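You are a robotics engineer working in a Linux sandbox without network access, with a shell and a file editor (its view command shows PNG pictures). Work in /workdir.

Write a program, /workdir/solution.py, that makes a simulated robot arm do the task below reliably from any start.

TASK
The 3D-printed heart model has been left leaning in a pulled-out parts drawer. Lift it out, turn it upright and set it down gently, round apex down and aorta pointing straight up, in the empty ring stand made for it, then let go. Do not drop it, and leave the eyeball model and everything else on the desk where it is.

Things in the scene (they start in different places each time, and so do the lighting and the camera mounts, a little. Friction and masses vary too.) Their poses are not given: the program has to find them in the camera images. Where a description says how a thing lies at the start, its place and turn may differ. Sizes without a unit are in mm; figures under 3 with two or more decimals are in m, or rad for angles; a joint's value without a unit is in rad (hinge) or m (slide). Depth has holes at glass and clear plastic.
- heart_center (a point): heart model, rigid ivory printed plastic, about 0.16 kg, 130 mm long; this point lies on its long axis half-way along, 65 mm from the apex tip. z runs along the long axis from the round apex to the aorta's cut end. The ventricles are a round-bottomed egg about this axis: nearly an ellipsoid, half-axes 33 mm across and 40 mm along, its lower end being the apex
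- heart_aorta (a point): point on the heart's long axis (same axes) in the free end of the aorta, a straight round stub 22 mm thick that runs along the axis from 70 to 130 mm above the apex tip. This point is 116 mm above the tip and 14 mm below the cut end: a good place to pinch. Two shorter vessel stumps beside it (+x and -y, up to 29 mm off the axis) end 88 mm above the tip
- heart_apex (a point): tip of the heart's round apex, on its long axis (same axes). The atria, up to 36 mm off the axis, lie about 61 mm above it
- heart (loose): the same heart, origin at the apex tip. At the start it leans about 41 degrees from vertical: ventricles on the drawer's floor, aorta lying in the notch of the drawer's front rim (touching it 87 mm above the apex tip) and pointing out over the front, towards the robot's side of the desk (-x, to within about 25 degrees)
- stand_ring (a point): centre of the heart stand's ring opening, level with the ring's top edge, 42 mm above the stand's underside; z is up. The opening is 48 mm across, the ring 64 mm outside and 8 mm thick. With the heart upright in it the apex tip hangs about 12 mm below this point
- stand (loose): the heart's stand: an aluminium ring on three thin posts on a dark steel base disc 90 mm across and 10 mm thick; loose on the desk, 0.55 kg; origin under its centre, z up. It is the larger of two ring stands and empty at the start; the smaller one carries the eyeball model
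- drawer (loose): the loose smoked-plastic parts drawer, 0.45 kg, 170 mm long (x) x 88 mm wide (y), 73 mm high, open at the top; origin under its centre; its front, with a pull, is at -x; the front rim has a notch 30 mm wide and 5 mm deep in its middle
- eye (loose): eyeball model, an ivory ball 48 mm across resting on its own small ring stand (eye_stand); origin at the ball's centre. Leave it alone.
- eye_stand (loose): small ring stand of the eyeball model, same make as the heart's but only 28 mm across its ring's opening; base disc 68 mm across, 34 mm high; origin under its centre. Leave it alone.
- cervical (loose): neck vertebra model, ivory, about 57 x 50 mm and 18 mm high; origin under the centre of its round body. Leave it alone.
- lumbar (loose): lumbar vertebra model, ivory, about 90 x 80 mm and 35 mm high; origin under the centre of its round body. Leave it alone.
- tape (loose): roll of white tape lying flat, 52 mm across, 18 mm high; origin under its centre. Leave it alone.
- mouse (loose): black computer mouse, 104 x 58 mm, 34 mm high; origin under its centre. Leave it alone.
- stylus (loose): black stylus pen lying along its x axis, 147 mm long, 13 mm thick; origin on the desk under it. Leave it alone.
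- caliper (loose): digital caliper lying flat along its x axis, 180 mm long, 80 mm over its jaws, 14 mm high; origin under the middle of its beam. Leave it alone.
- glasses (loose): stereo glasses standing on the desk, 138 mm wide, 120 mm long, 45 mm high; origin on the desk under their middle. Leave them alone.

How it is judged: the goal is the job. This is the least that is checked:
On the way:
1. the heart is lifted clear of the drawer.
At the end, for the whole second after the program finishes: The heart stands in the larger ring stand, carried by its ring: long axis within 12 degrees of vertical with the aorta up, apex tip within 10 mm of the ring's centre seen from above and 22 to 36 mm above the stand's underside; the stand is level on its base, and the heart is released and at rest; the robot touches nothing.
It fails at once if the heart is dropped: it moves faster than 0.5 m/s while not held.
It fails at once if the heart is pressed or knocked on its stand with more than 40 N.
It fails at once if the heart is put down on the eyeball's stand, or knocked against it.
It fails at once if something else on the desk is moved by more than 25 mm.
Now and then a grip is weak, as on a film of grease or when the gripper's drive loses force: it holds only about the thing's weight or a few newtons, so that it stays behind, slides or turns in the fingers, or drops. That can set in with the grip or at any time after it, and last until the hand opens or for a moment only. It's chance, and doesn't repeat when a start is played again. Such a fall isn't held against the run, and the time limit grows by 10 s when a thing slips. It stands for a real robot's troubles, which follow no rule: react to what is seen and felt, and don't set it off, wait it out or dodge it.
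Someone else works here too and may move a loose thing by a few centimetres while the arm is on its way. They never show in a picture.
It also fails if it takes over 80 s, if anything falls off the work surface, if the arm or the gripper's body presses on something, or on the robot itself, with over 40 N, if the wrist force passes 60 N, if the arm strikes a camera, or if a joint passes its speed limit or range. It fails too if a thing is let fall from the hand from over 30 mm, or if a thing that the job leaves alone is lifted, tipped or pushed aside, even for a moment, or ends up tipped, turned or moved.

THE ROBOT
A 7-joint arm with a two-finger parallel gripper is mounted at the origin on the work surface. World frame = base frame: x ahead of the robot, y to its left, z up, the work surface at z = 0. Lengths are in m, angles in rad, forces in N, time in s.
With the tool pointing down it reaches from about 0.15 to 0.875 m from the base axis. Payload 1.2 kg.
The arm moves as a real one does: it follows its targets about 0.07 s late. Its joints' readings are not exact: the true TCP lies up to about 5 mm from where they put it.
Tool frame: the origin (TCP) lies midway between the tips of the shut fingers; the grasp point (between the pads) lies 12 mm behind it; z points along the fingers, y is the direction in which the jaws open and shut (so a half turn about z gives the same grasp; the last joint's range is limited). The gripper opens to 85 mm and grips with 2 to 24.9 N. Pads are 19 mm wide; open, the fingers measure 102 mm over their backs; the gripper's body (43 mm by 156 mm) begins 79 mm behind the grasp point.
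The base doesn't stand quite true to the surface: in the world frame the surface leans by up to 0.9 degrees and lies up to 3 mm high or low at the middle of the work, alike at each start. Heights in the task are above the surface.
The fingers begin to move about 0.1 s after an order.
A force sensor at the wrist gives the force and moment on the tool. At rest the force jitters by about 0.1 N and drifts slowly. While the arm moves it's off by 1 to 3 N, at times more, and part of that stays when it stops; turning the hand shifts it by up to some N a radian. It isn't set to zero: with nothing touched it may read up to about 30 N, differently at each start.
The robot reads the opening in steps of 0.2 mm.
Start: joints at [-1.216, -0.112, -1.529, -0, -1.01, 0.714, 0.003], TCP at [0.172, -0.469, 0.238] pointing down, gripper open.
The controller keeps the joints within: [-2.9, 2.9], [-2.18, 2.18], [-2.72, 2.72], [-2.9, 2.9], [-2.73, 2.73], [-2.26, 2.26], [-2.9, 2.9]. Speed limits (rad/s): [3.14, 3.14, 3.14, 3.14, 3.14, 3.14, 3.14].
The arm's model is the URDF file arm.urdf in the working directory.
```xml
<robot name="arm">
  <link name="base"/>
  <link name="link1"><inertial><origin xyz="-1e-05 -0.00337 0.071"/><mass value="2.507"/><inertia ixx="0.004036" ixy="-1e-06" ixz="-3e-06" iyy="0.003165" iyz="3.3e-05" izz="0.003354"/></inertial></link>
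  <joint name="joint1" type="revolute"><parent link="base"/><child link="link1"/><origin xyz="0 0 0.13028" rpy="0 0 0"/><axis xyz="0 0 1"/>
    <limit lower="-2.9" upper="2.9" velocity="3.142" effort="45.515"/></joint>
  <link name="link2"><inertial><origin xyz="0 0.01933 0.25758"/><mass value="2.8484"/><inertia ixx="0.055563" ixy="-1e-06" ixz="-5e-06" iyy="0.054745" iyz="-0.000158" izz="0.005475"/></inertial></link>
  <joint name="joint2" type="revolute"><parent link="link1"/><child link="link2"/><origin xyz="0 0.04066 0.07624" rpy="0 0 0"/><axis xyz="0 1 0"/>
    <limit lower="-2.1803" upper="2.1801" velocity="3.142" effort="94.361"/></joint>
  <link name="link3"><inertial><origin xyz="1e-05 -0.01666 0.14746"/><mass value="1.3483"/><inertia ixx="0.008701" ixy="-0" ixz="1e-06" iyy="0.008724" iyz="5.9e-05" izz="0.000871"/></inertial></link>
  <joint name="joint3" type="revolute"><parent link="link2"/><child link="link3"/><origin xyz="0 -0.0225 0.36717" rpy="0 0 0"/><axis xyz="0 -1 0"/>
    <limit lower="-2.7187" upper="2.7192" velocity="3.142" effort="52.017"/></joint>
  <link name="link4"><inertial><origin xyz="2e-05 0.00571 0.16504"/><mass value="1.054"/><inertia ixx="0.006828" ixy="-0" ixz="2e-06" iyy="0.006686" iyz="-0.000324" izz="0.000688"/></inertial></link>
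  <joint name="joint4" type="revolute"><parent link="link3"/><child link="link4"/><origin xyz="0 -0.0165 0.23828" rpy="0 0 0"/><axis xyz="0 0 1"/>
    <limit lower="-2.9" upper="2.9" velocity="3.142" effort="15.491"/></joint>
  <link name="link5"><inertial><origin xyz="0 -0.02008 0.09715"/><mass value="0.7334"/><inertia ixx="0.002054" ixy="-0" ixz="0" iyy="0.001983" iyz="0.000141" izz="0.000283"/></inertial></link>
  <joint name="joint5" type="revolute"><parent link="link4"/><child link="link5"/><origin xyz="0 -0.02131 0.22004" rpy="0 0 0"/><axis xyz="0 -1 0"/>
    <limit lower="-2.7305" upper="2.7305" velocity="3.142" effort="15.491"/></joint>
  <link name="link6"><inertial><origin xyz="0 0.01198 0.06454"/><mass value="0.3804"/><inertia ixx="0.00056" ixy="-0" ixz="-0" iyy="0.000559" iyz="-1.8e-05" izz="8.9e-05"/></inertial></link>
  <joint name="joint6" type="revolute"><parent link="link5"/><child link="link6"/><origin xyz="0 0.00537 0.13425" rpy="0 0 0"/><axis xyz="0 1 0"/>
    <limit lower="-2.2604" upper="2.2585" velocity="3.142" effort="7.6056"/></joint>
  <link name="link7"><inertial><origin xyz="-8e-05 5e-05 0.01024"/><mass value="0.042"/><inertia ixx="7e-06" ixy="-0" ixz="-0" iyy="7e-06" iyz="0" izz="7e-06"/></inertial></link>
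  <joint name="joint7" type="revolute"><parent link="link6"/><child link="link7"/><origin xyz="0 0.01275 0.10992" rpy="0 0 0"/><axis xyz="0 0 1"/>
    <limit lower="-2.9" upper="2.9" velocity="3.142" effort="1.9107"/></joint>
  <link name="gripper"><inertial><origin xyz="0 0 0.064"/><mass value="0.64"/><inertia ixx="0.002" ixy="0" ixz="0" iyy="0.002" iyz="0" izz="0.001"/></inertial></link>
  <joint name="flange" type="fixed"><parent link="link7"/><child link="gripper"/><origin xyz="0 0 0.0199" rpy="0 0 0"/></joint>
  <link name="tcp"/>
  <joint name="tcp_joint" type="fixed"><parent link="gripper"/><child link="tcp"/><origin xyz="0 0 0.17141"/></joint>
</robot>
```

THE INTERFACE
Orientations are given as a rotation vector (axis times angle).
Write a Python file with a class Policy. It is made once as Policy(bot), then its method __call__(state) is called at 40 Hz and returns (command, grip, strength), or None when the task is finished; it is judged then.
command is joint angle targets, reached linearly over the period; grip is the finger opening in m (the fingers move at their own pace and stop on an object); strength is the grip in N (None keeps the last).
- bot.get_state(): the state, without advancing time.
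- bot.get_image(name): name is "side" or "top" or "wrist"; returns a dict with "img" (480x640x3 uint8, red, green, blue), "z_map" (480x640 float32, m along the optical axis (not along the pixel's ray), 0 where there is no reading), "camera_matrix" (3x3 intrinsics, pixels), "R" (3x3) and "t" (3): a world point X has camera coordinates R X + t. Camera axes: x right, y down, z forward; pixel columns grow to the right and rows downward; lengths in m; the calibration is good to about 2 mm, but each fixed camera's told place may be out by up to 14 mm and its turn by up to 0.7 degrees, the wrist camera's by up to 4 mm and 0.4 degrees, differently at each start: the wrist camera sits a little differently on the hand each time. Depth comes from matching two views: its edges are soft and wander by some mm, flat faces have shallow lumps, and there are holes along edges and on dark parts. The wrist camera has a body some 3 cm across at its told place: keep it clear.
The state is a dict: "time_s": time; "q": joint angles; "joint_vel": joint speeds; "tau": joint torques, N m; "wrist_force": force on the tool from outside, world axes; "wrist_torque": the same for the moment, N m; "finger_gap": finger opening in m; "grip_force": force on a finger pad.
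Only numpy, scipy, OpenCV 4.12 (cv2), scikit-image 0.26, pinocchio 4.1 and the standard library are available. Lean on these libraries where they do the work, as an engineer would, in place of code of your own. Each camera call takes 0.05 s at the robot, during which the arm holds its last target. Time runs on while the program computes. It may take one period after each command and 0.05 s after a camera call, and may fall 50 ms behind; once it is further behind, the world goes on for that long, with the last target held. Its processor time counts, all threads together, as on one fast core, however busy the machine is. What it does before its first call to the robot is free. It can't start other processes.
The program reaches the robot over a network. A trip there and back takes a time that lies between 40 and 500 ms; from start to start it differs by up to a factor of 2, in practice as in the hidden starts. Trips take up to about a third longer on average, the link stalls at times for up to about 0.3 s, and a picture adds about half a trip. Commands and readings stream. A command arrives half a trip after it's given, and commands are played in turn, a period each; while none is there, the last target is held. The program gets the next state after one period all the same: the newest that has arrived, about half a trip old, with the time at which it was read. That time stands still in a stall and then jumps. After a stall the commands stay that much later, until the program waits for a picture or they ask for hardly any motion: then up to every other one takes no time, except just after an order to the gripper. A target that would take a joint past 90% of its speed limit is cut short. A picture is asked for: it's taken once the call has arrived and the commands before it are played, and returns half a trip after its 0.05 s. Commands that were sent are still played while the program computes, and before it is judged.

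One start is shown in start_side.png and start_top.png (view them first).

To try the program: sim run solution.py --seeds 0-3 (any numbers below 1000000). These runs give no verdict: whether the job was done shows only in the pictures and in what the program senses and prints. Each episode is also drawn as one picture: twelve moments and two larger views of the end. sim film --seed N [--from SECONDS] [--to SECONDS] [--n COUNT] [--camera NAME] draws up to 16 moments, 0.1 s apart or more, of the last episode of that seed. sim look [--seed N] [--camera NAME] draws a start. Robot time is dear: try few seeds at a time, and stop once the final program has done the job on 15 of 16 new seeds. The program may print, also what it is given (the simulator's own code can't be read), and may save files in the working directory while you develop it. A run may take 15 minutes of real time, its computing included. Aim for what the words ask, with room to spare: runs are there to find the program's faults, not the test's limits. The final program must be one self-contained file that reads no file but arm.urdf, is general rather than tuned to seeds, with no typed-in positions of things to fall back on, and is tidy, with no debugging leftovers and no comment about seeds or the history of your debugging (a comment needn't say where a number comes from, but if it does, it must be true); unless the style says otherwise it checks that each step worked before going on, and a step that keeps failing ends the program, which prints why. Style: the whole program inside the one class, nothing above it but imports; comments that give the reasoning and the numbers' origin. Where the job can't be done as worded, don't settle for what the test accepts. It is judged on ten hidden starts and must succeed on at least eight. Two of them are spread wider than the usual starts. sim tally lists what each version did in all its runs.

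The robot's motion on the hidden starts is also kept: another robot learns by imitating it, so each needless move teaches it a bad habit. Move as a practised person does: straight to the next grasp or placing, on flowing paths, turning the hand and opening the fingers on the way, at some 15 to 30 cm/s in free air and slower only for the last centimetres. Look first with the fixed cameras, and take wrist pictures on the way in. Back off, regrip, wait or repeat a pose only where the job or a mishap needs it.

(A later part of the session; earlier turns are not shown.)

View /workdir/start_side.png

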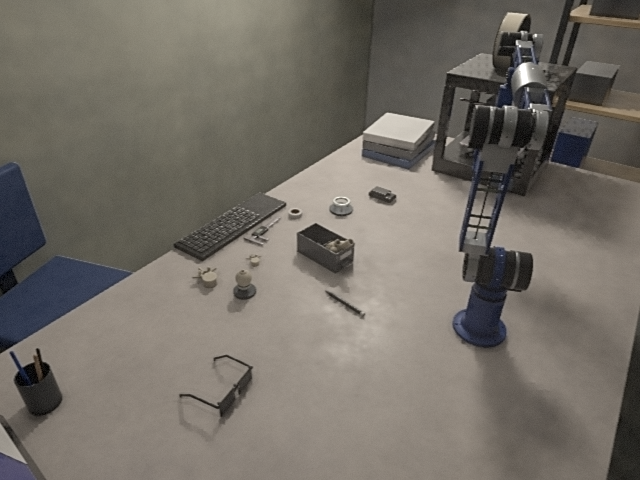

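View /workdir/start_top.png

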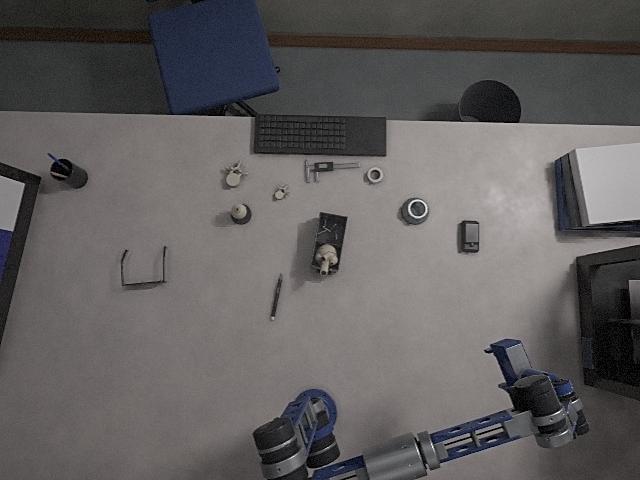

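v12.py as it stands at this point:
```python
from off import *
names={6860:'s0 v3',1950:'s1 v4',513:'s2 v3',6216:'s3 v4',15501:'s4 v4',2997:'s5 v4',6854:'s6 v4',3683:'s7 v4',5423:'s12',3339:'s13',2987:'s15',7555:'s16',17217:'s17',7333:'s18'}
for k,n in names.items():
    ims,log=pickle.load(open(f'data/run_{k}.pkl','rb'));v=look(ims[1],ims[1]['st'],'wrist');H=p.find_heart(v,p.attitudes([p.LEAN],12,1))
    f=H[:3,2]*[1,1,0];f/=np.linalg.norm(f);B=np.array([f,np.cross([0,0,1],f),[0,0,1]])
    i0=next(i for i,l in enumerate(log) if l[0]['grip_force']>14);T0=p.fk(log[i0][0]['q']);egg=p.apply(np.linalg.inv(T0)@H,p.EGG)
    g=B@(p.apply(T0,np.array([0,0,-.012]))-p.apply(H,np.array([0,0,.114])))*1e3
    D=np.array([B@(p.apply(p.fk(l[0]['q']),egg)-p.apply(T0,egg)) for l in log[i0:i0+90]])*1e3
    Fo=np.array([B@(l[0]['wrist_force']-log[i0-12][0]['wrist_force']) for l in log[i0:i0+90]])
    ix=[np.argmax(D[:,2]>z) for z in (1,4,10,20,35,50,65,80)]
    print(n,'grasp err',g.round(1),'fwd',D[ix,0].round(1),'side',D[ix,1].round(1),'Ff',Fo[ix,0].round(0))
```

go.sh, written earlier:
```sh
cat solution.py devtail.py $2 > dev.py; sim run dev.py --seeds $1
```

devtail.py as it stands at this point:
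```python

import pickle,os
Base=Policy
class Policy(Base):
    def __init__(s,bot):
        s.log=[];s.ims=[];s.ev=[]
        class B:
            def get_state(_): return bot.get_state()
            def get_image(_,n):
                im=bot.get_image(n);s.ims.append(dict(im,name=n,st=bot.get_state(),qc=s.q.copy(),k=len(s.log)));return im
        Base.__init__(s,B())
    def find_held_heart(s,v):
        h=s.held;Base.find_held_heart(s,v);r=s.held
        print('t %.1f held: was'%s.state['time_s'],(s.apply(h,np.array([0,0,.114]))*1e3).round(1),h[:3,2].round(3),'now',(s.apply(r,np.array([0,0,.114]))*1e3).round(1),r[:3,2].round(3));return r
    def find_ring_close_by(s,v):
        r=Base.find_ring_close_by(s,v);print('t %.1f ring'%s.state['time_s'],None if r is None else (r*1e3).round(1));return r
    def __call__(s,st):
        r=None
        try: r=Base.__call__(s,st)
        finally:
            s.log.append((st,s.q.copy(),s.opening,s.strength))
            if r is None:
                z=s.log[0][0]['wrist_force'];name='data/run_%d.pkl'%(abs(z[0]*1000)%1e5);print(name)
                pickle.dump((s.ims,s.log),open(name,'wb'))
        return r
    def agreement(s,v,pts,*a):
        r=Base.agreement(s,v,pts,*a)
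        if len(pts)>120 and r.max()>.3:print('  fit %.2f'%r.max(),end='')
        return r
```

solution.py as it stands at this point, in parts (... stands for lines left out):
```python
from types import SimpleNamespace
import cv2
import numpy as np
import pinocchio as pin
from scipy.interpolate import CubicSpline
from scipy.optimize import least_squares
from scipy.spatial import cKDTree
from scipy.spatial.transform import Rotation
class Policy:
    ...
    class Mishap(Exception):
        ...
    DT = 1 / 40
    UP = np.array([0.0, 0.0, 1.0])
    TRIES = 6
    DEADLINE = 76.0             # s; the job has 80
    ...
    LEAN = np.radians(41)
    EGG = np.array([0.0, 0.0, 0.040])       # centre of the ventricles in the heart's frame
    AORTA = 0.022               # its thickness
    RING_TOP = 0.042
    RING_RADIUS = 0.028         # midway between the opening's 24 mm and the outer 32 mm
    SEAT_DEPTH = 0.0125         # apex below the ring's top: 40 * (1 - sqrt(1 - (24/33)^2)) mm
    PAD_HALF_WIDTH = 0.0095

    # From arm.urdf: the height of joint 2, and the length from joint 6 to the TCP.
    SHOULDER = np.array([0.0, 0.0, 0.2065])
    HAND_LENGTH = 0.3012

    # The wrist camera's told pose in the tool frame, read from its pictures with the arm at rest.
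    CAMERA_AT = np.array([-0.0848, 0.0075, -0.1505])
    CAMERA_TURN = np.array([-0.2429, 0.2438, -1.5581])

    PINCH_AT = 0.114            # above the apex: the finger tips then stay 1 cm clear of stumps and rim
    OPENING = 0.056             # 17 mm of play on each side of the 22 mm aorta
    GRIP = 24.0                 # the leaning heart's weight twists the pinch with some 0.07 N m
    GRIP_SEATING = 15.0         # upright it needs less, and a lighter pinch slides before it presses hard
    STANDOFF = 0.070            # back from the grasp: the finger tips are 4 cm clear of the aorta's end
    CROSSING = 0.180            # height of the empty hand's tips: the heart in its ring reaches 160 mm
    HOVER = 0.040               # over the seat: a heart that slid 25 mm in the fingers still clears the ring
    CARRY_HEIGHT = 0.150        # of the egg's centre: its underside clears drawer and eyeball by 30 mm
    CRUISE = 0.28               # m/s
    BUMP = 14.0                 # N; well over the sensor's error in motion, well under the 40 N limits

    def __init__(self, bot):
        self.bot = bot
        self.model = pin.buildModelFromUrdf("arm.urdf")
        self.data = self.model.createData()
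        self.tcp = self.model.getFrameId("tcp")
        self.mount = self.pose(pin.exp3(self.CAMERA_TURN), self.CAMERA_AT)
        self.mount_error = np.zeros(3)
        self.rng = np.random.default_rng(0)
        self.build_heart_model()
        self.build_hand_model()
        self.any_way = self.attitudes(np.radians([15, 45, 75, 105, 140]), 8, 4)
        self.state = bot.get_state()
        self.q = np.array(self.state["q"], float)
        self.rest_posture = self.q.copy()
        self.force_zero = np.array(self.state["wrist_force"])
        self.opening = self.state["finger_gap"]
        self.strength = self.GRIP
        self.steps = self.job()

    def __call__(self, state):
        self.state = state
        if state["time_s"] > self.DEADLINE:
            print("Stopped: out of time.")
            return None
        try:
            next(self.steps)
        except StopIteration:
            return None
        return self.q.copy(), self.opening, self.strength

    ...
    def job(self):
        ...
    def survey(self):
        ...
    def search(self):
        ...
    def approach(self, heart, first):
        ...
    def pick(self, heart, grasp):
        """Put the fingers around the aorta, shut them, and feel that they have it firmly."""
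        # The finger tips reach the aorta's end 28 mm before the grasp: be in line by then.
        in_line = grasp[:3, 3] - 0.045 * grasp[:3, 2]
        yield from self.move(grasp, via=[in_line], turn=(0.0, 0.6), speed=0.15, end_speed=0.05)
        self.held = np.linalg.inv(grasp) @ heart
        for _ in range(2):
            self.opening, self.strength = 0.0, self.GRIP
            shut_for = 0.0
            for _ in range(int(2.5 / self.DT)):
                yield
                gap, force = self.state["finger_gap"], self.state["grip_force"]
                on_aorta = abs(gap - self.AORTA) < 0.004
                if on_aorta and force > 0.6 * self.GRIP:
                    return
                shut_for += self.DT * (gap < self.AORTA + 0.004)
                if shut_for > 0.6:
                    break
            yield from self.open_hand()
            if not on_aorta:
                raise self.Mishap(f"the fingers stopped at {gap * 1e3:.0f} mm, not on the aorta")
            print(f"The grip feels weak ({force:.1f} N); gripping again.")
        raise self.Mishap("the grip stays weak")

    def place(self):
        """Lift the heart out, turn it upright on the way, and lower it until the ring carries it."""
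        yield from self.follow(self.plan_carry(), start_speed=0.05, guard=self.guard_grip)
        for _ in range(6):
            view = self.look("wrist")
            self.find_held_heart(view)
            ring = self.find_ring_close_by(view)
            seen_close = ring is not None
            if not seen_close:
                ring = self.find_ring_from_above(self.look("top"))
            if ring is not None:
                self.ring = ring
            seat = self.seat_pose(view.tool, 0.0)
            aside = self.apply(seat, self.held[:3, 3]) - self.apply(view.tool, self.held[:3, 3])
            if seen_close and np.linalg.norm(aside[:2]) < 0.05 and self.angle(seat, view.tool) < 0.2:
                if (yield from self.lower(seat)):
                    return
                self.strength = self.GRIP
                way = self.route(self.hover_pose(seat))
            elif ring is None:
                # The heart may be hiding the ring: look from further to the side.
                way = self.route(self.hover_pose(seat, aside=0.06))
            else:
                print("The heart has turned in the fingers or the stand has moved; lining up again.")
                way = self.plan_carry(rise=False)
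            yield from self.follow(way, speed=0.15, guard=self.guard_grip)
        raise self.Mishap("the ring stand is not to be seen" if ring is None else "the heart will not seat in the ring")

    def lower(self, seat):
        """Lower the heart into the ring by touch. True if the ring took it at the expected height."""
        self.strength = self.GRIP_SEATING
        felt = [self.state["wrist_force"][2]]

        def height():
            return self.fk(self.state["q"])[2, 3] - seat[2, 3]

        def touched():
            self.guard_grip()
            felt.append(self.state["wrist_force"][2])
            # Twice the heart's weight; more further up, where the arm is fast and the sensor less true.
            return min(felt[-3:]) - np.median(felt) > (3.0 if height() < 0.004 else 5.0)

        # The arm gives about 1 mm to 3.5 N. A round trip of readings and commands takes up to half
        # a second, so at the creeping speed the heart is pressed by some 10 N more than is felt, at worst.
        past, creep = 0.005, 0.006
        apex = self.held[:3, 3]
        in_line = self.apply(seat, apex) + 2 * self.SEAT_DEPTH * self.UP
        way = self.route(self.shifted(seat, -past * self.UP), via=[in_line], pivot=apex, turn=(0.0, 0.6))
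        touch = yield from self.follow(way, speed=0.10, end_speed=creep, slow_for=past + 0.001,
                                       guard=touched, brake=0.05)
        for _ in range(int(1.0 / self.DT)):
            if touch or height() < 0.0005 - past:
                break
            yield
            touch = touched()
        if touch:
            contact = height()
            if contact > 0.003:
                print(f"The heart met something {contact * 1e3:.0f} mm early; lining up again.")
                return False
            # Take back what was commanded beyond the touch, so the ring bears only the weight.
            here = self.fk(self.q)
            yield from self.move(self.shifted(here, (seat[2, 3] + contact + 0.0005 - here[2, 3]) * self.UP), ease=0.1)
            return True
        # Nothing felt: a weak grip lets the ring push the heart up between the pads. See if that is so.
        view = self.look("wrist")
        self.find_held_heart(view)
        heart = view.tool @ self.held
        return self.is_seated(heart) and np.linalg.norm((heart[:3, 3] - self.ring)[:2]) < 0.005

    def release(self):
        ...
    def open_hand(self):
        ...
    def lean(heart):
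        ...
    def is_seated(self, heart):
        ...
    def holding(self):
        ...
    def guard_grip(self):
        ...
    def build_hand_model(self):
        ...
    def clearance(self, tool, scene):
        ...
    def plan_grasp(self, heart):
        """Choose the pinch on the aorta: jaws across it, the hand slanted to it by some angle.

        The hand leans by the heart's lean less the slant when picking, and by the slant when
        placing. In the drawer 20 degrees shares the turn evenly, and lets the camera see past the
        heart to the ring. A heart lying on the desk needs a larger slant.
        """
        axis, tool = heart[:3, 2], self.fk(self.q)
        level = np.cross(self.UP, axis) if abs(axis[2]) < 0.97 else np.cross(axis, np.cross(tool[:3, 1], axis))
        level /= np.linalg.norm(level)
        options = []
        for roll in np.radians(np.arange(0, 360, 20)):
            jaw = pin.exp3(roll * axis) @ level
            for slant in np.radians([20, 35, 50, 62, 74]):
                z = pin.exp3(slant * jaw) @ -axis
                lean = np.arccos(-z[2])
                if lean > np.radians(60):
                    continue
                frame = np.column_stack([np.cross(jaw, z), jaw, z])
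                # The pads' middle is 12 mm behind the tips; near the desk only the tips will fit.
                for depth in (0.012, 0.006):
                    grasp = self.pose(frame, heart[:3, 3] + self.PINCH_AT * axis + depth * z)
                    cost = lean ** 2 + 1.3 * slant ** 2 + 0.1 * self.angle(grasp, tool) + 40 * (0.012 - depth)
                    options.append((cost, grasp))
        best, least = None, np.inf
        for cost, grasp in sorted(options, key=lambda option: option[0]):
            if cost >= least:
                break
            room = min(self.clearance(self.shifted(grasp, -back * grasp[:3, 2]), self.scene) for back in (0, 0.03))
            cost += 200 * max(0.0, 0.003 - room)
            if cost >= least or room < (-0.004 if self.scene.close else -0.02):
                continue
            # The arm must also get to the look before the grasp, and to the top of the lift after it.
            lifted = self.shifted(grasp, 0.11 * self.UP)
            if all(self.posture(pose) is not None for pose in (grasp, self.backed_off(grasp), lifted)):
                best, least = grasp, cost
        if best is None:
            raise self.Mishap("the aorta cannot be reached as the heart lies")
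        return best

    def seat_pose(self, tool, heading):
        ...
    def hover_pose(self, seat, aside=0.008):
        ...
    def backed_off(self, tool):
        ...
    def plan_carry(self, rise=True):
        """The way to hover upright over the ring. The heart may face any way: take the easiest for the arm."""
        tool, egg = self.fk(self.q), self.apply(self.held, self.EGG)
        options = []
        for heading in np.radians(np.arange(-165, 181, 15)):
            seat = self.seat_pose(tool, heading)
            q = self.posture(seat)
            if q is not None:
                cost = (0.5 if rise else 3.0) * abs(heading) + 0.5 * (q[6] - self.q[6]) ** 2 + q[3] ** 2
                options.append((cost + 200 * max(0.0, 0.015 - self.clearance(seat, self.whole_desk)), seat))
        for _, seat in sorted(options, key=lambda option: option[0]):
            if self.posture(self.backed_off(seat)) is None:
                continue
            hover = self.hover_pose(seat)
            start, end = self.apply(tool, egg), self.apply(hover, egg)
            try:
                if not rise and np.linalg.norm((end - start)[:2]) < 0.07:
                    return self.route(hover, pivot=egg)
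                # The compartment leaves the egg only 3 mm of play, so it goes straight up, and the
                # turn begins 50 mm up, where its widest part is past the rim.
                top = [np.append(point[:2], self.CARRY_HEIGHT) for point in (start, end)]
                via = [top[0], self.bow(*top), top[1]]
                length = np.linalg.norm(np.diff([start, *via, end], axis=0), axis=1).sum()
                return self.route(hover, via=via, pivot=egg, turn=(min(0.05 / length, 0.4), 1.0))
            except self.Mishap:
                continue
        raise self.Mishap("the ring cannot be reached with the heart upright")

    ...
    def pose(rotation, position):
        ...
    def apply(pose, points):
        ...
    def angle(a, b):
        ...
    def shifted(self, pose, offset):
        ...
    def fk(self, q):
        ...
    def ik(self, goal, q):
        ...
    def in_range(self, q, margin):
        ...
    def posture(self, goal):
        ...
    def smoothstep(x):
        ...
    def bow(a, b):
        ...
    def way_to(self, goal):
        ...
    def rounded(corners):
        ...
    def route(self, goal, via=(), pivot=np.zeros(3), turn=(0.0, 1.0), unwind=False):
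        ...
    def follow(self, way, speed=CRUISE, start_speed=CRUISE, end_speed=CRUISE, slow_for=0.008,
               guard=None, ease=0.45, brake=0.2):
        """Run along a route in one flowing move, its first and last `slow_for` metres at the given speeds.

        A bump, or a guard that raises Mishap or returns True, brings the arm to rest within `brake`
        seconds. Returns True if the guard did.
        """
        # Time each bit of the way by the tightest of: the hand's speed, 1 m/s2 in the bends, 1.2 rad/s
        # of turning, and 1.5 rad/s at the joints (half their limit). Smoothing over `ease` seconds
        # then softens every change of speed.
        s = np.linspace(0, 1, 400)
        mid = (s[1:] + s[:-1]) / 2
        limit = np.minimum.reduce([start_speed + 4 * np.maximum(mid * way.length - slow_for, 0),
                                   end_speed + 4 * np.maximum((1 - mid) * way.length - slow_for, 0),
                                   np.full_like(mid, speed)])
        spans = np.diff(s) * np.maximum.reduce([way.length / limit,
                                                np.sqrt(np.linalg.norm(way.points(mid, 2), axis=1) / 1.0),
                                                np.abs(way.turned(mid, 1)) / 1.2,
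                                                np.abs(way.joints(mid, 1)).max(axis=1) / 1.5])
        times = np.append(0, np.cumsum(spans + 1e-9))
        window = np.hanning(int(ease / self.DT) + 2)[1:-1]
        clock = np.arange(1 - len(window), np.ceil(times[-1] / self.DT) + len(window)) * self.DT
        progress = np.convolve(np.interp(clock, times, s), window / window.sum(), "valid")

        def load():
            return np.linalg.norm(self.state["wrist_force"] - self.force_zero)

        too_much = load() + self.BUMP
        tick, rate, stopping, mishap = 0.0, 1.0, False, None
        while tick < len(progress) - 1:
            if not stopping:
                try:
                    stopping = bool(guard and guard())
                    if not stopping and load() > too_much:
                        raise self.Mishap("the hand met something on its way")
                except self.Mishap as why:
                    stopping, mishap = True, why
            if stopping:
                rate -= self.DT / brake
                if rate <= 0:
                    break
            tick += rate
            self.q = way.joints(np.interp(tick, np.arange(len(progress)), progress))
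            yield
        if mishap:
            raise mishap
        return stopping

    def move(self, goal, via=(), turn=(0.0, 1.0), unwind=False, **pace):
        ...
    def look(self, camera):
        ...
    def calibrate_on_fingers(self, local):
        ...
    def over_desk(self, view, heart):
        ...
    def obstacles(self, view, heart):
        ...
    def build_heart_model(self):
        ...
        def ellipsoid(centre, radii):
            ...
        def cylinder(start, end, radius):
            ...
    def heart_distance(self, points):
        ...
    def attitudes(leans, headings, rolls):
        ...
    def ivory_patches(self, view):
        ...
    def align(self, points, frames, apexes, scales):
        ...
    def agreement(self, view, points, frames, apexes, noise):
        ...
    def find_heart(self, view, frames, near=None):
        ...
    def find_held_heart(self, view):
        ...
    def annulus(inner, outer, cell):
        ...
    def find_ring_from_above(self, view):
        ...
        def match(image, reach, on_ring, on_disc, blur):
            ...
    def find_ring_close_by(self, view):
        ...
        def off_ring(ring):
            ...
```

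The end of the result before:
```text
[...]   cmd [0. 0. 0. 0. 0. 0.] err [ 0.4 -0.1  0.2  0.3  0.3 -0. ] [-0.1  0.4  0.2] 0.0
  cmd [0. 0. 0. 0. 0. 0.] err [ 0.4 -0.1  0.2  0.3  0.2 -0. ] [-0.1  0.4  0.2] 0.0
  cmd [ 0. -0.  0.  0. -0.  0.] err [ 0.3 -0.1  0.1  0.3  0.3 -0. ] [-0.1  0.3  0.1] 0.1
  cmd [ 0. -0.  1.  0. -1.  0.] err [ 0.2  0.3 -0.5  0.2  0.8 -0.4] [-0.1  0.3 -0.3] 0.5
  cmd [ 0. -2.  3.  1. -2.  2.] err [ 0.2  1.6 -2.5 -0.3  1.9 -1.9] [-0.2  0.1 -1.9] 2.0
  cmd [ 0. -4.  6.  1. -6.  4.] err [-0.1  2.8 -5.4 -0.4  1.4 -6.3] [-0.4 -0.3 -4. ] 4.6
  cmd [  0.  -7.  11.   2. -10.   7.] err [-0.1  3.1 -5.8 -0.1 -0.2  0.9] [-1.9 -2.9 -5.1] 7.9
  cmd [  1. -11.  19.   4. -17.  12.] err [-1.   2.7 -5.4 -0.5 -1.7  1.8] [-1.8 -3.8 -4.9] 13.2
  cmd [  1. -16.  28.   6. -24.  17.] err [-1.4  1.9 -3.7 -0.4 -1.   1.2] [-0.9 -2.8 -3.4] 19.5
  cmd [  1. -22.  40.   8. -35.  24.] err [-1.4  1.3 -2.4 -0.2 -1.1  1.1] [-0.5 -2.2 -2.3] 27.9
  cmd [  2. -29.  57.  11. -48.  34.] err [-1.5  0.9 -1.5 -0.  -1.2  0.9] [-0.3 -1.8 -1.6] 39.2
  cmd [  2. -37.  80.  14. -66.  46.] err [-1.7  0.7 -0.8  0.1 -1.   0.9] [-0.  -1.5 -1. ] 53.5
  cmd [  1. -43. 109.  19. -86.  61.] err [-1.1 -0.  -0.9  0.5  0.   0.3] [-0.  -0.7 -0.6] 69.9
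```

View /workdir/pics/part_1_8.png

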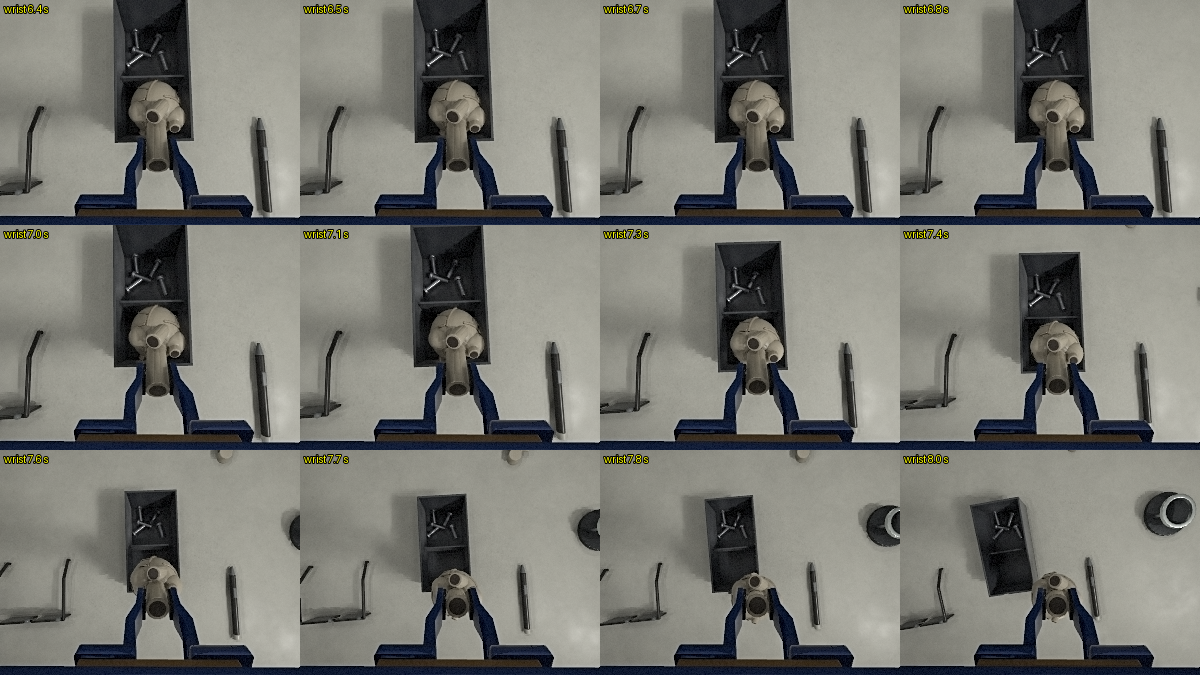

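```bash
cd /workdir; cat > edit5.py <<'E'
s=open('solution.py').read()
def rep(a,b):
    global s
    assert s.count(a)==1,a
    s=s.replace(a,b)
rep("    GRIP_SEATING = 15.0         # upright it needs less, and a lighter pinch slides before it presses hard\n","")
rep("        self.strength = self.GRIP_SEATING\n","")
rep("                self.strength = self.GRIP\n","")
rep("        self.strength = self.GRIP\n","")
rep("self.opening, self.strength = 0.0, self.GRIP","self.opening = 0.0")
rep("self.opening, self.strength\n","self.opening, self.GRIP\n")
rep("    CRUISE =","""    LIFT_HEIGHT = 0.190         # the same over the drawer: a weak pinch lets the heart hang up to 40 mm lower
    CRUISE =""")
rep("""    # The wrist camera's told""","""    # How far shoulder and elbow were measured to stay behind their targets as a lift begins, in rad.
    STICTION = np.array([0.0, 0.003, 0.0057, 0.0, 0.0, 0.0, 0.0])

    # The wrist camera's told""")
rep("self.shifted(grasp, 0.11 * self.UP)","self.shifted(grasp, (self.LIFT_HEIGHT - self.apply(heart, self.EGG)[2]) * self.UP)")
rep("""                # The compartment leaves the egg only 3 mm of play, so it goes straight up, and the
                # turn begins 50 mm up, where its widest part is past the rim.
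                top = [np.append(point[:2], self.CARRY_HEIGHT) for point in (start, end)]
""","""                # The compartment leaves the egg only 3 mm of play, so it goes straight up, and the
                # turn begins 90 mm up, where all of it is past the rim.
                top = [np.append(start[:2], self.LIFT_HEIGHT if rise else self.CARRY_HEIGHT),
                       np.append(end[:2], self.CARRY_HEIGHT)]
""")
rep("turn=(min(0.05 / length, 0.4), 1.0)","turn=(min(0.09 / length, 0.4), 1.0)")
rep("start_speed=0.05, guard=self.guard_grip)","start_speed=0.05, unstick=True, guard=self.guard_grip)")
rep("               guard=None, ease=0.45, brake=0.2):","               unstick=False, guard=None, ease=0.45, brake=0.2):")
rep("""        def load():
""","""        # Shoulder and elbow stick at first while the wrist is already moving, which would drag the
        # heart 5 mm sideways in the drawer. Leading them by their lag, which fades within some
        # 25 mm of travel, keeps the lift straight.
        lead = unstick * self.STICTION * np.sign(way.joints(0, 1))

        def target(part):
            gone = part * way.length
            return way.joints(part) + 1.3 * lead * (1 - np.exp(-gone / 0.002)) * np.exp(-gone / 0.025)

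        def load():
""")
rep("self.q = way.joints(np.interp(","self.q = target(np.interp(")
open('solution.py','w').write(s)
E
python edit5.py; sed -i 's/,s.opening,s.strength))/,s.opening,24))/' devtail.py; grep -n strength solution.py; python kin.py; sh go.sh 3,5,18 | tee out.txt;  sh go.sh 8,9 inj_weak.py; sim tally | tail -2
sed -i "s/^names=.*/import re;names={int(k):k for k in re.findall(r'run_(\\\\d+)',open('out.txt').read())}/" v12.py; python v12.py
```

```text
drawer {('ok', 20): 250} [ 8.0375 11.25  ] 1.6673140641119089 [[0.0031 0.0119]
 [0.0108 0.0197]]
lying {('ok', 35): 104, ('ok', 50): 90, ('ok', 62): 22, ('appr', "the way there leaves a joint's range"): 3, ('plan', 'the aorta cannot be reached as the heart lies'): 16, ('ok', 74): 12, ('appr', 'the arm cannot follow the way there'): 3} [ 7.6125 10.075 ] 1.868760110689438 [[0.0022 0.0129]
 [0.018  0.033 ]]
turned {('ok', 60): 118, ('ok', 9): 132} [ 9.15  12.575] 1.7501225238412932 [[0.0032 0.0125]
 [0.005  0.0185]]
seed 3: ran (14.55 s, 0.06 s of it while the program computed)
  peaks (forces smoothed over 0.04 s; joint_speed as a share of its limit): {'wrist_N': 7.21, 'joint_speed': 0.31}; upsets: ['stand was moved 25 mm at 7.6 s']
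  printed:
      fit 0.78  fit 0.84  fit 0.85t 8.8 held: was [  0.  -0. -12.] [ 0.342 -0.    -0.94 ] now [-1.6  0.2 -9.6] [ 0.349 -0.005 -0.937]
    t 8.8 ring [457.  391.8  43.7]
      fit 0.82Done: the heart stands in its ring, 0.5 degrees from upright.
    data/run_6216.pkl
seed 5: ran (16.31 s, 0.06 s of it while the program computed)
  peaks (forces smoothed over 0.04 s; joint_speed as a share of its limit): {'wrist_N': 6.78, 'joint_speed': 0.34}
  printed:
      fit 0.34  fit 0.71  fit 0.79  fit 0.84t 10.7 held: was [  0.  -0. -12.] [ 0.342 -0.    -0.94 ] now [ -1.3  -0.1 -11.3] [ 0.337  0.014 -0.941]
    t 10.7 ring [ 577.8 -266.6   40.6]
      fit 0.83Done: the heart stands in its ring, 0.8 degrees from upright.
    data/run_2997.pkl
seed 18: ran (15.27 s, 0.07 s of it while the program computed)
  peaks (forces smoothed over 0.04 s; joint_speed as a share of its limit): {'wrist_N': 6.99, 'joint_speed': 0.36}; upsets: ['stand was moved 35 mm at 9.0 s']
  printed:
      fit 0.78  fit 0.84  fit 0.83t 9.6 held: was [ -0.   0. -12.] [ 0.342 -0.    -0.94 ] now [ -0.7  -0.4 -11.3] [ 0.346  0.004 -0.938]
    t 9.6 ring [643.4  37.6  43.7]
      fit 0.85Done: the heart stands in its ring, 0.2 degrees from upright.
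    data/run_7333.pkl
seed 3 drawn, picture: /workdir/pics/film_78_3.png
seed 5 drawn, picture: /workdir/pics/film_78_5.png
seed 18 drawn, picture: /workdir/pics/film_78_18.png
3 run
seed 8: ran (16.8 s, 0.07 s of it while the program computed)
  peaks (forces smoothed over 0.04 s; joint_speed as a share of its limit): {'wrist_N': 8.01, 'joint_speed': 0.36}; upsets: ['stand was moved 16 mm at 9.3 s']
  printed:
      fit 0.81  fit 0.80  fit 0.92t 9.7 held: was [  0.   0. -12.] [ 0.342 -0.    -0.94 ] now [ 1.9 -0.4 -8.2] [-0.338 -0.    -0.941]
    t 9.7 ring [479.8 -13.5  42.7]
    The heart has turned in the fingers or the stand has moved; lining up again.
      fit 0.88t 11.3 held: was [ 1.9 -0.4 -8.2] [-0.338 -0.    -0.941] now [ 1.9  0.4 -8.8] [-0.352  0.014 -0.936]
    t 11.3 ring [479.5 -15.3  43.4]
      fit 0.60Done: the heart stands in its ring, 1.1 degrees from upright.
    data/run_278.pkl
seed 9: stopped at 71.78 s: the program stopped with an error, or used up its computing time (71.78 s, 0.07 s of it while the program computed)
  peaks (forces smoothed over 0.04 s; joint_speed as a share of its limit): {'wrist_N': 2.74, 'joint_speed': 0.51}; upsets: ['stand was moved 22 mm at 8.4 s']
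  printed:
    Traceback (most recent call last):
      File "/workdir/dev.py", line 912, in __call__
        r=B2.__call__(s,st)
      File "/workdir/dev.py", line 902, in __call__
        pickle.dump((s.ims,s.log),open(name,'wb'))
        ~~~~~~~~~~~^^^^^^^^^^^^^^^^^^^^^^^^^^^^^^^
    OSError: [Errno 27] File too large
      fit 0.80  fit 0.78  fit 0.88t 8.9 held: was [  0.  -0. -12.] [ 0.342  0.    -0.94 ] now [ 3.5 -0.1 -8.1] [-0.344  0.005 -0.939]
    t 8.9 ring [ 546.9 -351.7   43.2]
    The heart has turned in the fingers or the stand has moved; lining up again.
      fit 0.87t 10.6 held: was [ 3.5 -0.1 -8.1] [-0.344  0.005 -0.939] now [ 3.3 -0.5 -8. ] [-0.362 -0.003 -0.932]
    t 10.6 ring None
      fit 0.85t 12.3 held: was [ 3.3 -0.5 -8. ] [-0.362 -0.003 -0.932] now [ 2.6 -1.4 -7.9] [-0.371 -0.015 -0.928]
    t 12.3 ring [ 545.  -350.2   44.8]
    The heart has turned in the fingers or the stand has moved; lining up again.
      fit 0.85t 13.6 held: was [ 2.6 -1.4 -7.9] [-0.371 -0.015 -0.928] now [ 3.2 -1.1 -8.1] [-0.358 -0.009 -0.934]
    t 13.6 ring None
      fit 0.85t 15.4 held: was [ 3.2 -1.1 -8.1] [-0.358 -0.009 -0.934] now [ 3.5 -0.2 -8.2] [-0.354  0.005 -0.935]
    t 15.4 ring [ 545.2 -350.1   44.9]
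    The heart has turned in the fingers or the stand has moved; lining up again.
      fit 0.84t 16.7 held: was [ 3.5 -0.2 -8.2] [-0.354  0.005 -0.935] now [ 2.3 -1.  -7.7] [-0.373 -0.006 -0.928]
    t 16.7 ring None
    Mishap at 18.0 s: the ring stand is not to be seen.
      fit 0.88t 20.0 held: was [ 2.3 -1.  -7.7] [-0.373 -0.006 -0.928] now [ 3.3 -0.8 -8.1] [-0.364 -0.005 -0.932]
    t 20.0 ring None
      fit 0.88t 21.8 held: was [ 3.3 -0.8 -8.1] [-0.364 -0.005 -0.932] now [ 2.9  0.1 -8. ] [-0.366  0.009 -0.931]
    t 21.8 ring [ 544.7 -351.6   44.8]
    The heart has turned in the fingers or the stand has moved; lining up again.
      fit 0.89t 23.1 held: was [ 2.9  0.1 -8. ] [-0.366  0.009 -0.931] now [ 3.6  0.3 -8.2] [-0.355  0.014 -0.935]
    t 23.1 ring None
      fit 0.85t 24.9 held: was [ 3.6  0.3 -8.2] [-0.355  0.014 -0.935] now [ 3.5 -0.4 -8.1] [-0.354  0.001 -0.935]
    t 24.9 ring [ 546.2 -349.5   44.9]
    The heart has turned in the fingers or the stand has moved; lining up again.
      fit 0.87t 26.2 held: was [ 3.5 -0.4 -8.1] [-0.354  0.001 -0.935] now [ 3.  -0.5 -8. ] [-0.36  -0.    -0.933]
    t 26.2 ring None
      fit 0.87t 28.0 held: was [ 3.  -0.5 -8. ] [-0.36  -0.    -0.933] now [ 3.7  0.3 -8.2] [-0.354  0.013 -0.935]
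    t 28.0 ring [ 547.9 -352.4   44.8]
    The heart has turned in the fingers or the stand has moved; lining up again.
    Mishap at 28.8 s: the heart will not seat in the ring.
      fit 0.87t 30.8 held: was [ 3.7  0.3 -8.2] [-0.354  0.013 -0.935] now [ 3.2 -0.3 -8. ] [-0.362  0.002 -0.932]
    t 30.8 ring None
      fit 0.82t 32.5 held: was [ 3.2 -0.3 -8. ] [-0.362  0.002 -0.932] now [ 1.8 -1.3 -7.6] [-0.379 -0.01  -0.925]
    t 32.5 ring [ 548.4 -351.6   44.8]
    The heart has turned in the fingers or the stand has moved; lining up again.
      fit 0.82t 33.8 held: was [ 1.8 -1.3 -7.6] [-0.379 -0.01  -0.925] now [ 2.2 -0.9 -7.8] [-0.379 -0.007 -0.925]
    t 33.8 ring None
      fit 0.86t 35.6 held: was [ 2.2 -0.9 -7.8] [-0.379 -0.007 -0.925] now [ 3.7 -0.4 -8.3] [-0.352  0.    -0.936]
    t 35.6 ring [ 547.1 -349.8   44.8]
    The heart has turned in the fingers or the stand has moved; lining up again.
      fit 0.88t 36.9 held: was [ 3.7 -0.4 -8.3] [-0.352  0.    -0.936] now [ 3.7  0.3 -8.2] [-0.352  0.01  -0.936]
    t 36.9 ring None
      fit 0.86t 38.7 held: was [ 3.7  0.3 -8.2] [-0.352  0.01  -0.936] now [ 3.7  0.3 -8.3] [-0.353  0.012 -0.935]
    t 38.7 ring [ 544.2 -350.8   44.9]
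    The heart has turned in the fingers or the stand has moved; lining up again.
    Mishap at 39.4 s: the heart will not seat in the ring.
      fit 0.87t 41.4 held: was [ 3.7  0.3 -8.3] [-0.353  0.012 -0.935] now [ 3.5  0.1 -8.2] [-0.357  0.008 -0.934]
    t 41.4 ring None
      fit 0.87t 43.2 held: was [ 3.5  0.1 -8.2] [-0.357  0.008 -0.934] now [ 3.1 -0.  -8. ] [-0.364  0.007 -0.932]
    t 43.2 ring [ 546.7 -349.4   44.8]
    The heart has turned in the fingers or the stand has moved; lining up again.
      fit 0.87t 44.5 held: was [ 3.1 -0.  -8. ] [-0.364  0.007 -0.932] now [ 3.2 -0.5 -8.1] [-0.362 -0.    -0.932]
    t 44.5 ring None
      fit 0.87t 46.3 held: was [ 3.2 -0.5 -8.1] [-0.362 -0.    -0.932] now [ 3.8 -1.  -8.3] [-0.354 -0.004 -0.935]
    t 46.3 ring [ 545.5 -349.2   44.8]
    The heart has turned in the fingers or the stand has moved; lining up again.
      fit 0.89t 47.6 held: was [ 3.8 -1.  -8.3] [-0.354 -0.004 -0.935] now [ 3.5  0.2 -8.2] [-0.353  0.012 -0.936]
    t 47.6 ring None
      fit 0.87t 49.4 held: was [ 3.5  0.2 -8.2] [-0.353  0.012 -0.936] now [ 3.   0.6 -8. ] [-0.364  0.018 -0.931]
    t 49.4 ring [ 546.8 -353.7   44.9]
    The heart has turned in the fingers or the stand has moved; lining up again.
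    Mishap at 50.2 s: the heart will not seat in the ring.
      fit 0.87t 52.2 held: was [ 3.   0.6 -8. ] [-0.364  0.018 -0.931] now [ 3.9  0.2 -8.3] [-0.353  0.009 -0.936]
    t 52.2 ring None
      fit 0.87t 53.9 held: was [ 3.9  0.2 -8.3] [-0.353  0.009 -0.936] now [ 3.5 -0.4 -8.2] [-0.357 -0.001 -0.934]
    t 53.9 ring [ 547.1 -349.5   44.8]
    The heart has turned in the fingers or the stand has moved; lining up again.
      fit 0.86t 55.2 held: was [ 3.5 -0.4 -8.2] [-0.357 -0.001 -0.934] now [ 3.6  0.  -8.2] [-0.357  0.009 -0.934]
    t 55.2 ring None
      fit 0.86t 57.0 held: was [ 3.6  0.  -8.2] [-0.357  0.009 -0.934] now [ 3.3 -0.1 -8.1] [-0.357  0.005 -0.934]
    t 57.0 ring [ 546.9 -349.4   44.8]
    The heart has turned in the fingers or the stand has moved; lining up again.
      fit 0.86t 58.3 held: was [ 3.3 -0.1 -8.1] [-0.357  0.005 -0.934] now [ 3.2 -1.2 -8.1] [-0.359 -0.009 -0.933]
    t 58.3 ring None
      fit 0.86t 60.1 held: was [ 3.2 -1.2 -8.1] [-0.359 -0.009 -0.933] now [ 2.5  0.5 -7.9] [-0.375  0.017 -0.927]
    t 60.1 ring [ 548.5 -352.9   44.8]
    The heart has turned in the fingers or the stand has moved; lining up again.
    Mishap at 60.9 s: the heart will not seat in the ring.
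      fit 0.86t 62.9 held: was [ 2.5  0.5 -7.9] [-0.375  0.017 -0.927] now [ 3.2 -0.9 -8. ] [-0.358 -0.007 -0.934]
    t 62.9 ring None
      fit 0.85t 64.6 held: was [ 3.2 -0.9 -8. ] [-0.358 -0.007 -0.934] now [ 3.3 -1.2 -8.1] [-0.36  -0.008 -0.933]
    t 64.6 ring [ 549.  -352.4   44.7]
    The heart has turned in the fingers or the stand has moved; lining up again.
      fit 0.84t 66.0 held: was [ 3.3 -1.2 -8.1] [-0.36  -0.008 -0.933] now [ 3.5 -0.6 -8.2] [-0.356  0.    -0.934]
    t 66.0 ring None
      fit 0.87t 67.8 held: was [ 3.5 -0.6 -8.2] [-0.356  0.    -0.934] now [ 3.5 -0.5 -8.2] [-0.355 -0.003 -0.935]
    t 67.8 ring [ 544.4 -350.3   44.8]
    The heart has turned in the fingers or the stand has moved; lining up again.
      fit 0.87t 69.0 held: was [ 3.5 -0.5 -8.2] [-0.355 -0.003 -0.935] now [ 4.   0.3 -8.2] [-0.345  0.011 -0.938]
    t 69.0 ring None
      fit 0.87t 70.8 held: was [ 4.   0.3 -8.2] [-0.345  0.011 -0.938] now [ 3.6 -0.4 -8.3] [-0.353  0.001 -0.935]
    t 70.8 ring [ 549.1 -351.    44.9]
    The heart has turned in the fingers or the stand has moved; lining up again.
    Mishap at 71.6 s: the heart will not seat in the ring.
    Stopped: the heart is not in its ring after 6 tries.
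    data/run_6843.pkl
seed 8 drawn, picture: /workdir/pics/film_80_8.png
seed 9 drawn, picture: /workdir/pics/film_80_9.png
2 run
version 14, dev.py: 2 runs, on seeds 8-9; peak wrist force 8 N, highest fall 0 mm, largest shift of a thing to be left alone 15 mm
The program as it stands hasn't run.
6216 grasp err [-0.2  0.   0.2] fwd [1.  1.1 0.2 0.1 0.5 0.7 0.6 0.4] side [-0.9 -1.3 -0.8 -0.5 -0.5 -0.4 -0.3 -0.2] Ff [-1.  1. -0.  1. -1. -1.  1. -0.]
2997 grasp err [ 1.  -1.7 -0. ] fwd [-0.9 -1.3 -1.4 -1.7 -1.7 -1.5 -1.5 -1.6] side [2.5 2.6 2.5 2.6 2.9 3.  3.  2.9] Ff [ 1.  2.  1. -1.  0. -0.  0. -0.]
7333 grasp err [ 0.5 -1.1  0.2] fwd [ 0.7 -0.2 -0.5 -0.8 -0.6 -0.3 -0.4 -0.6] side [2.5 2.5 2.3 1.8 1.9 1.9 1.8 1.8] Ff [ 1.  1. -1. -1. -1. -0. -2. -1.]
```

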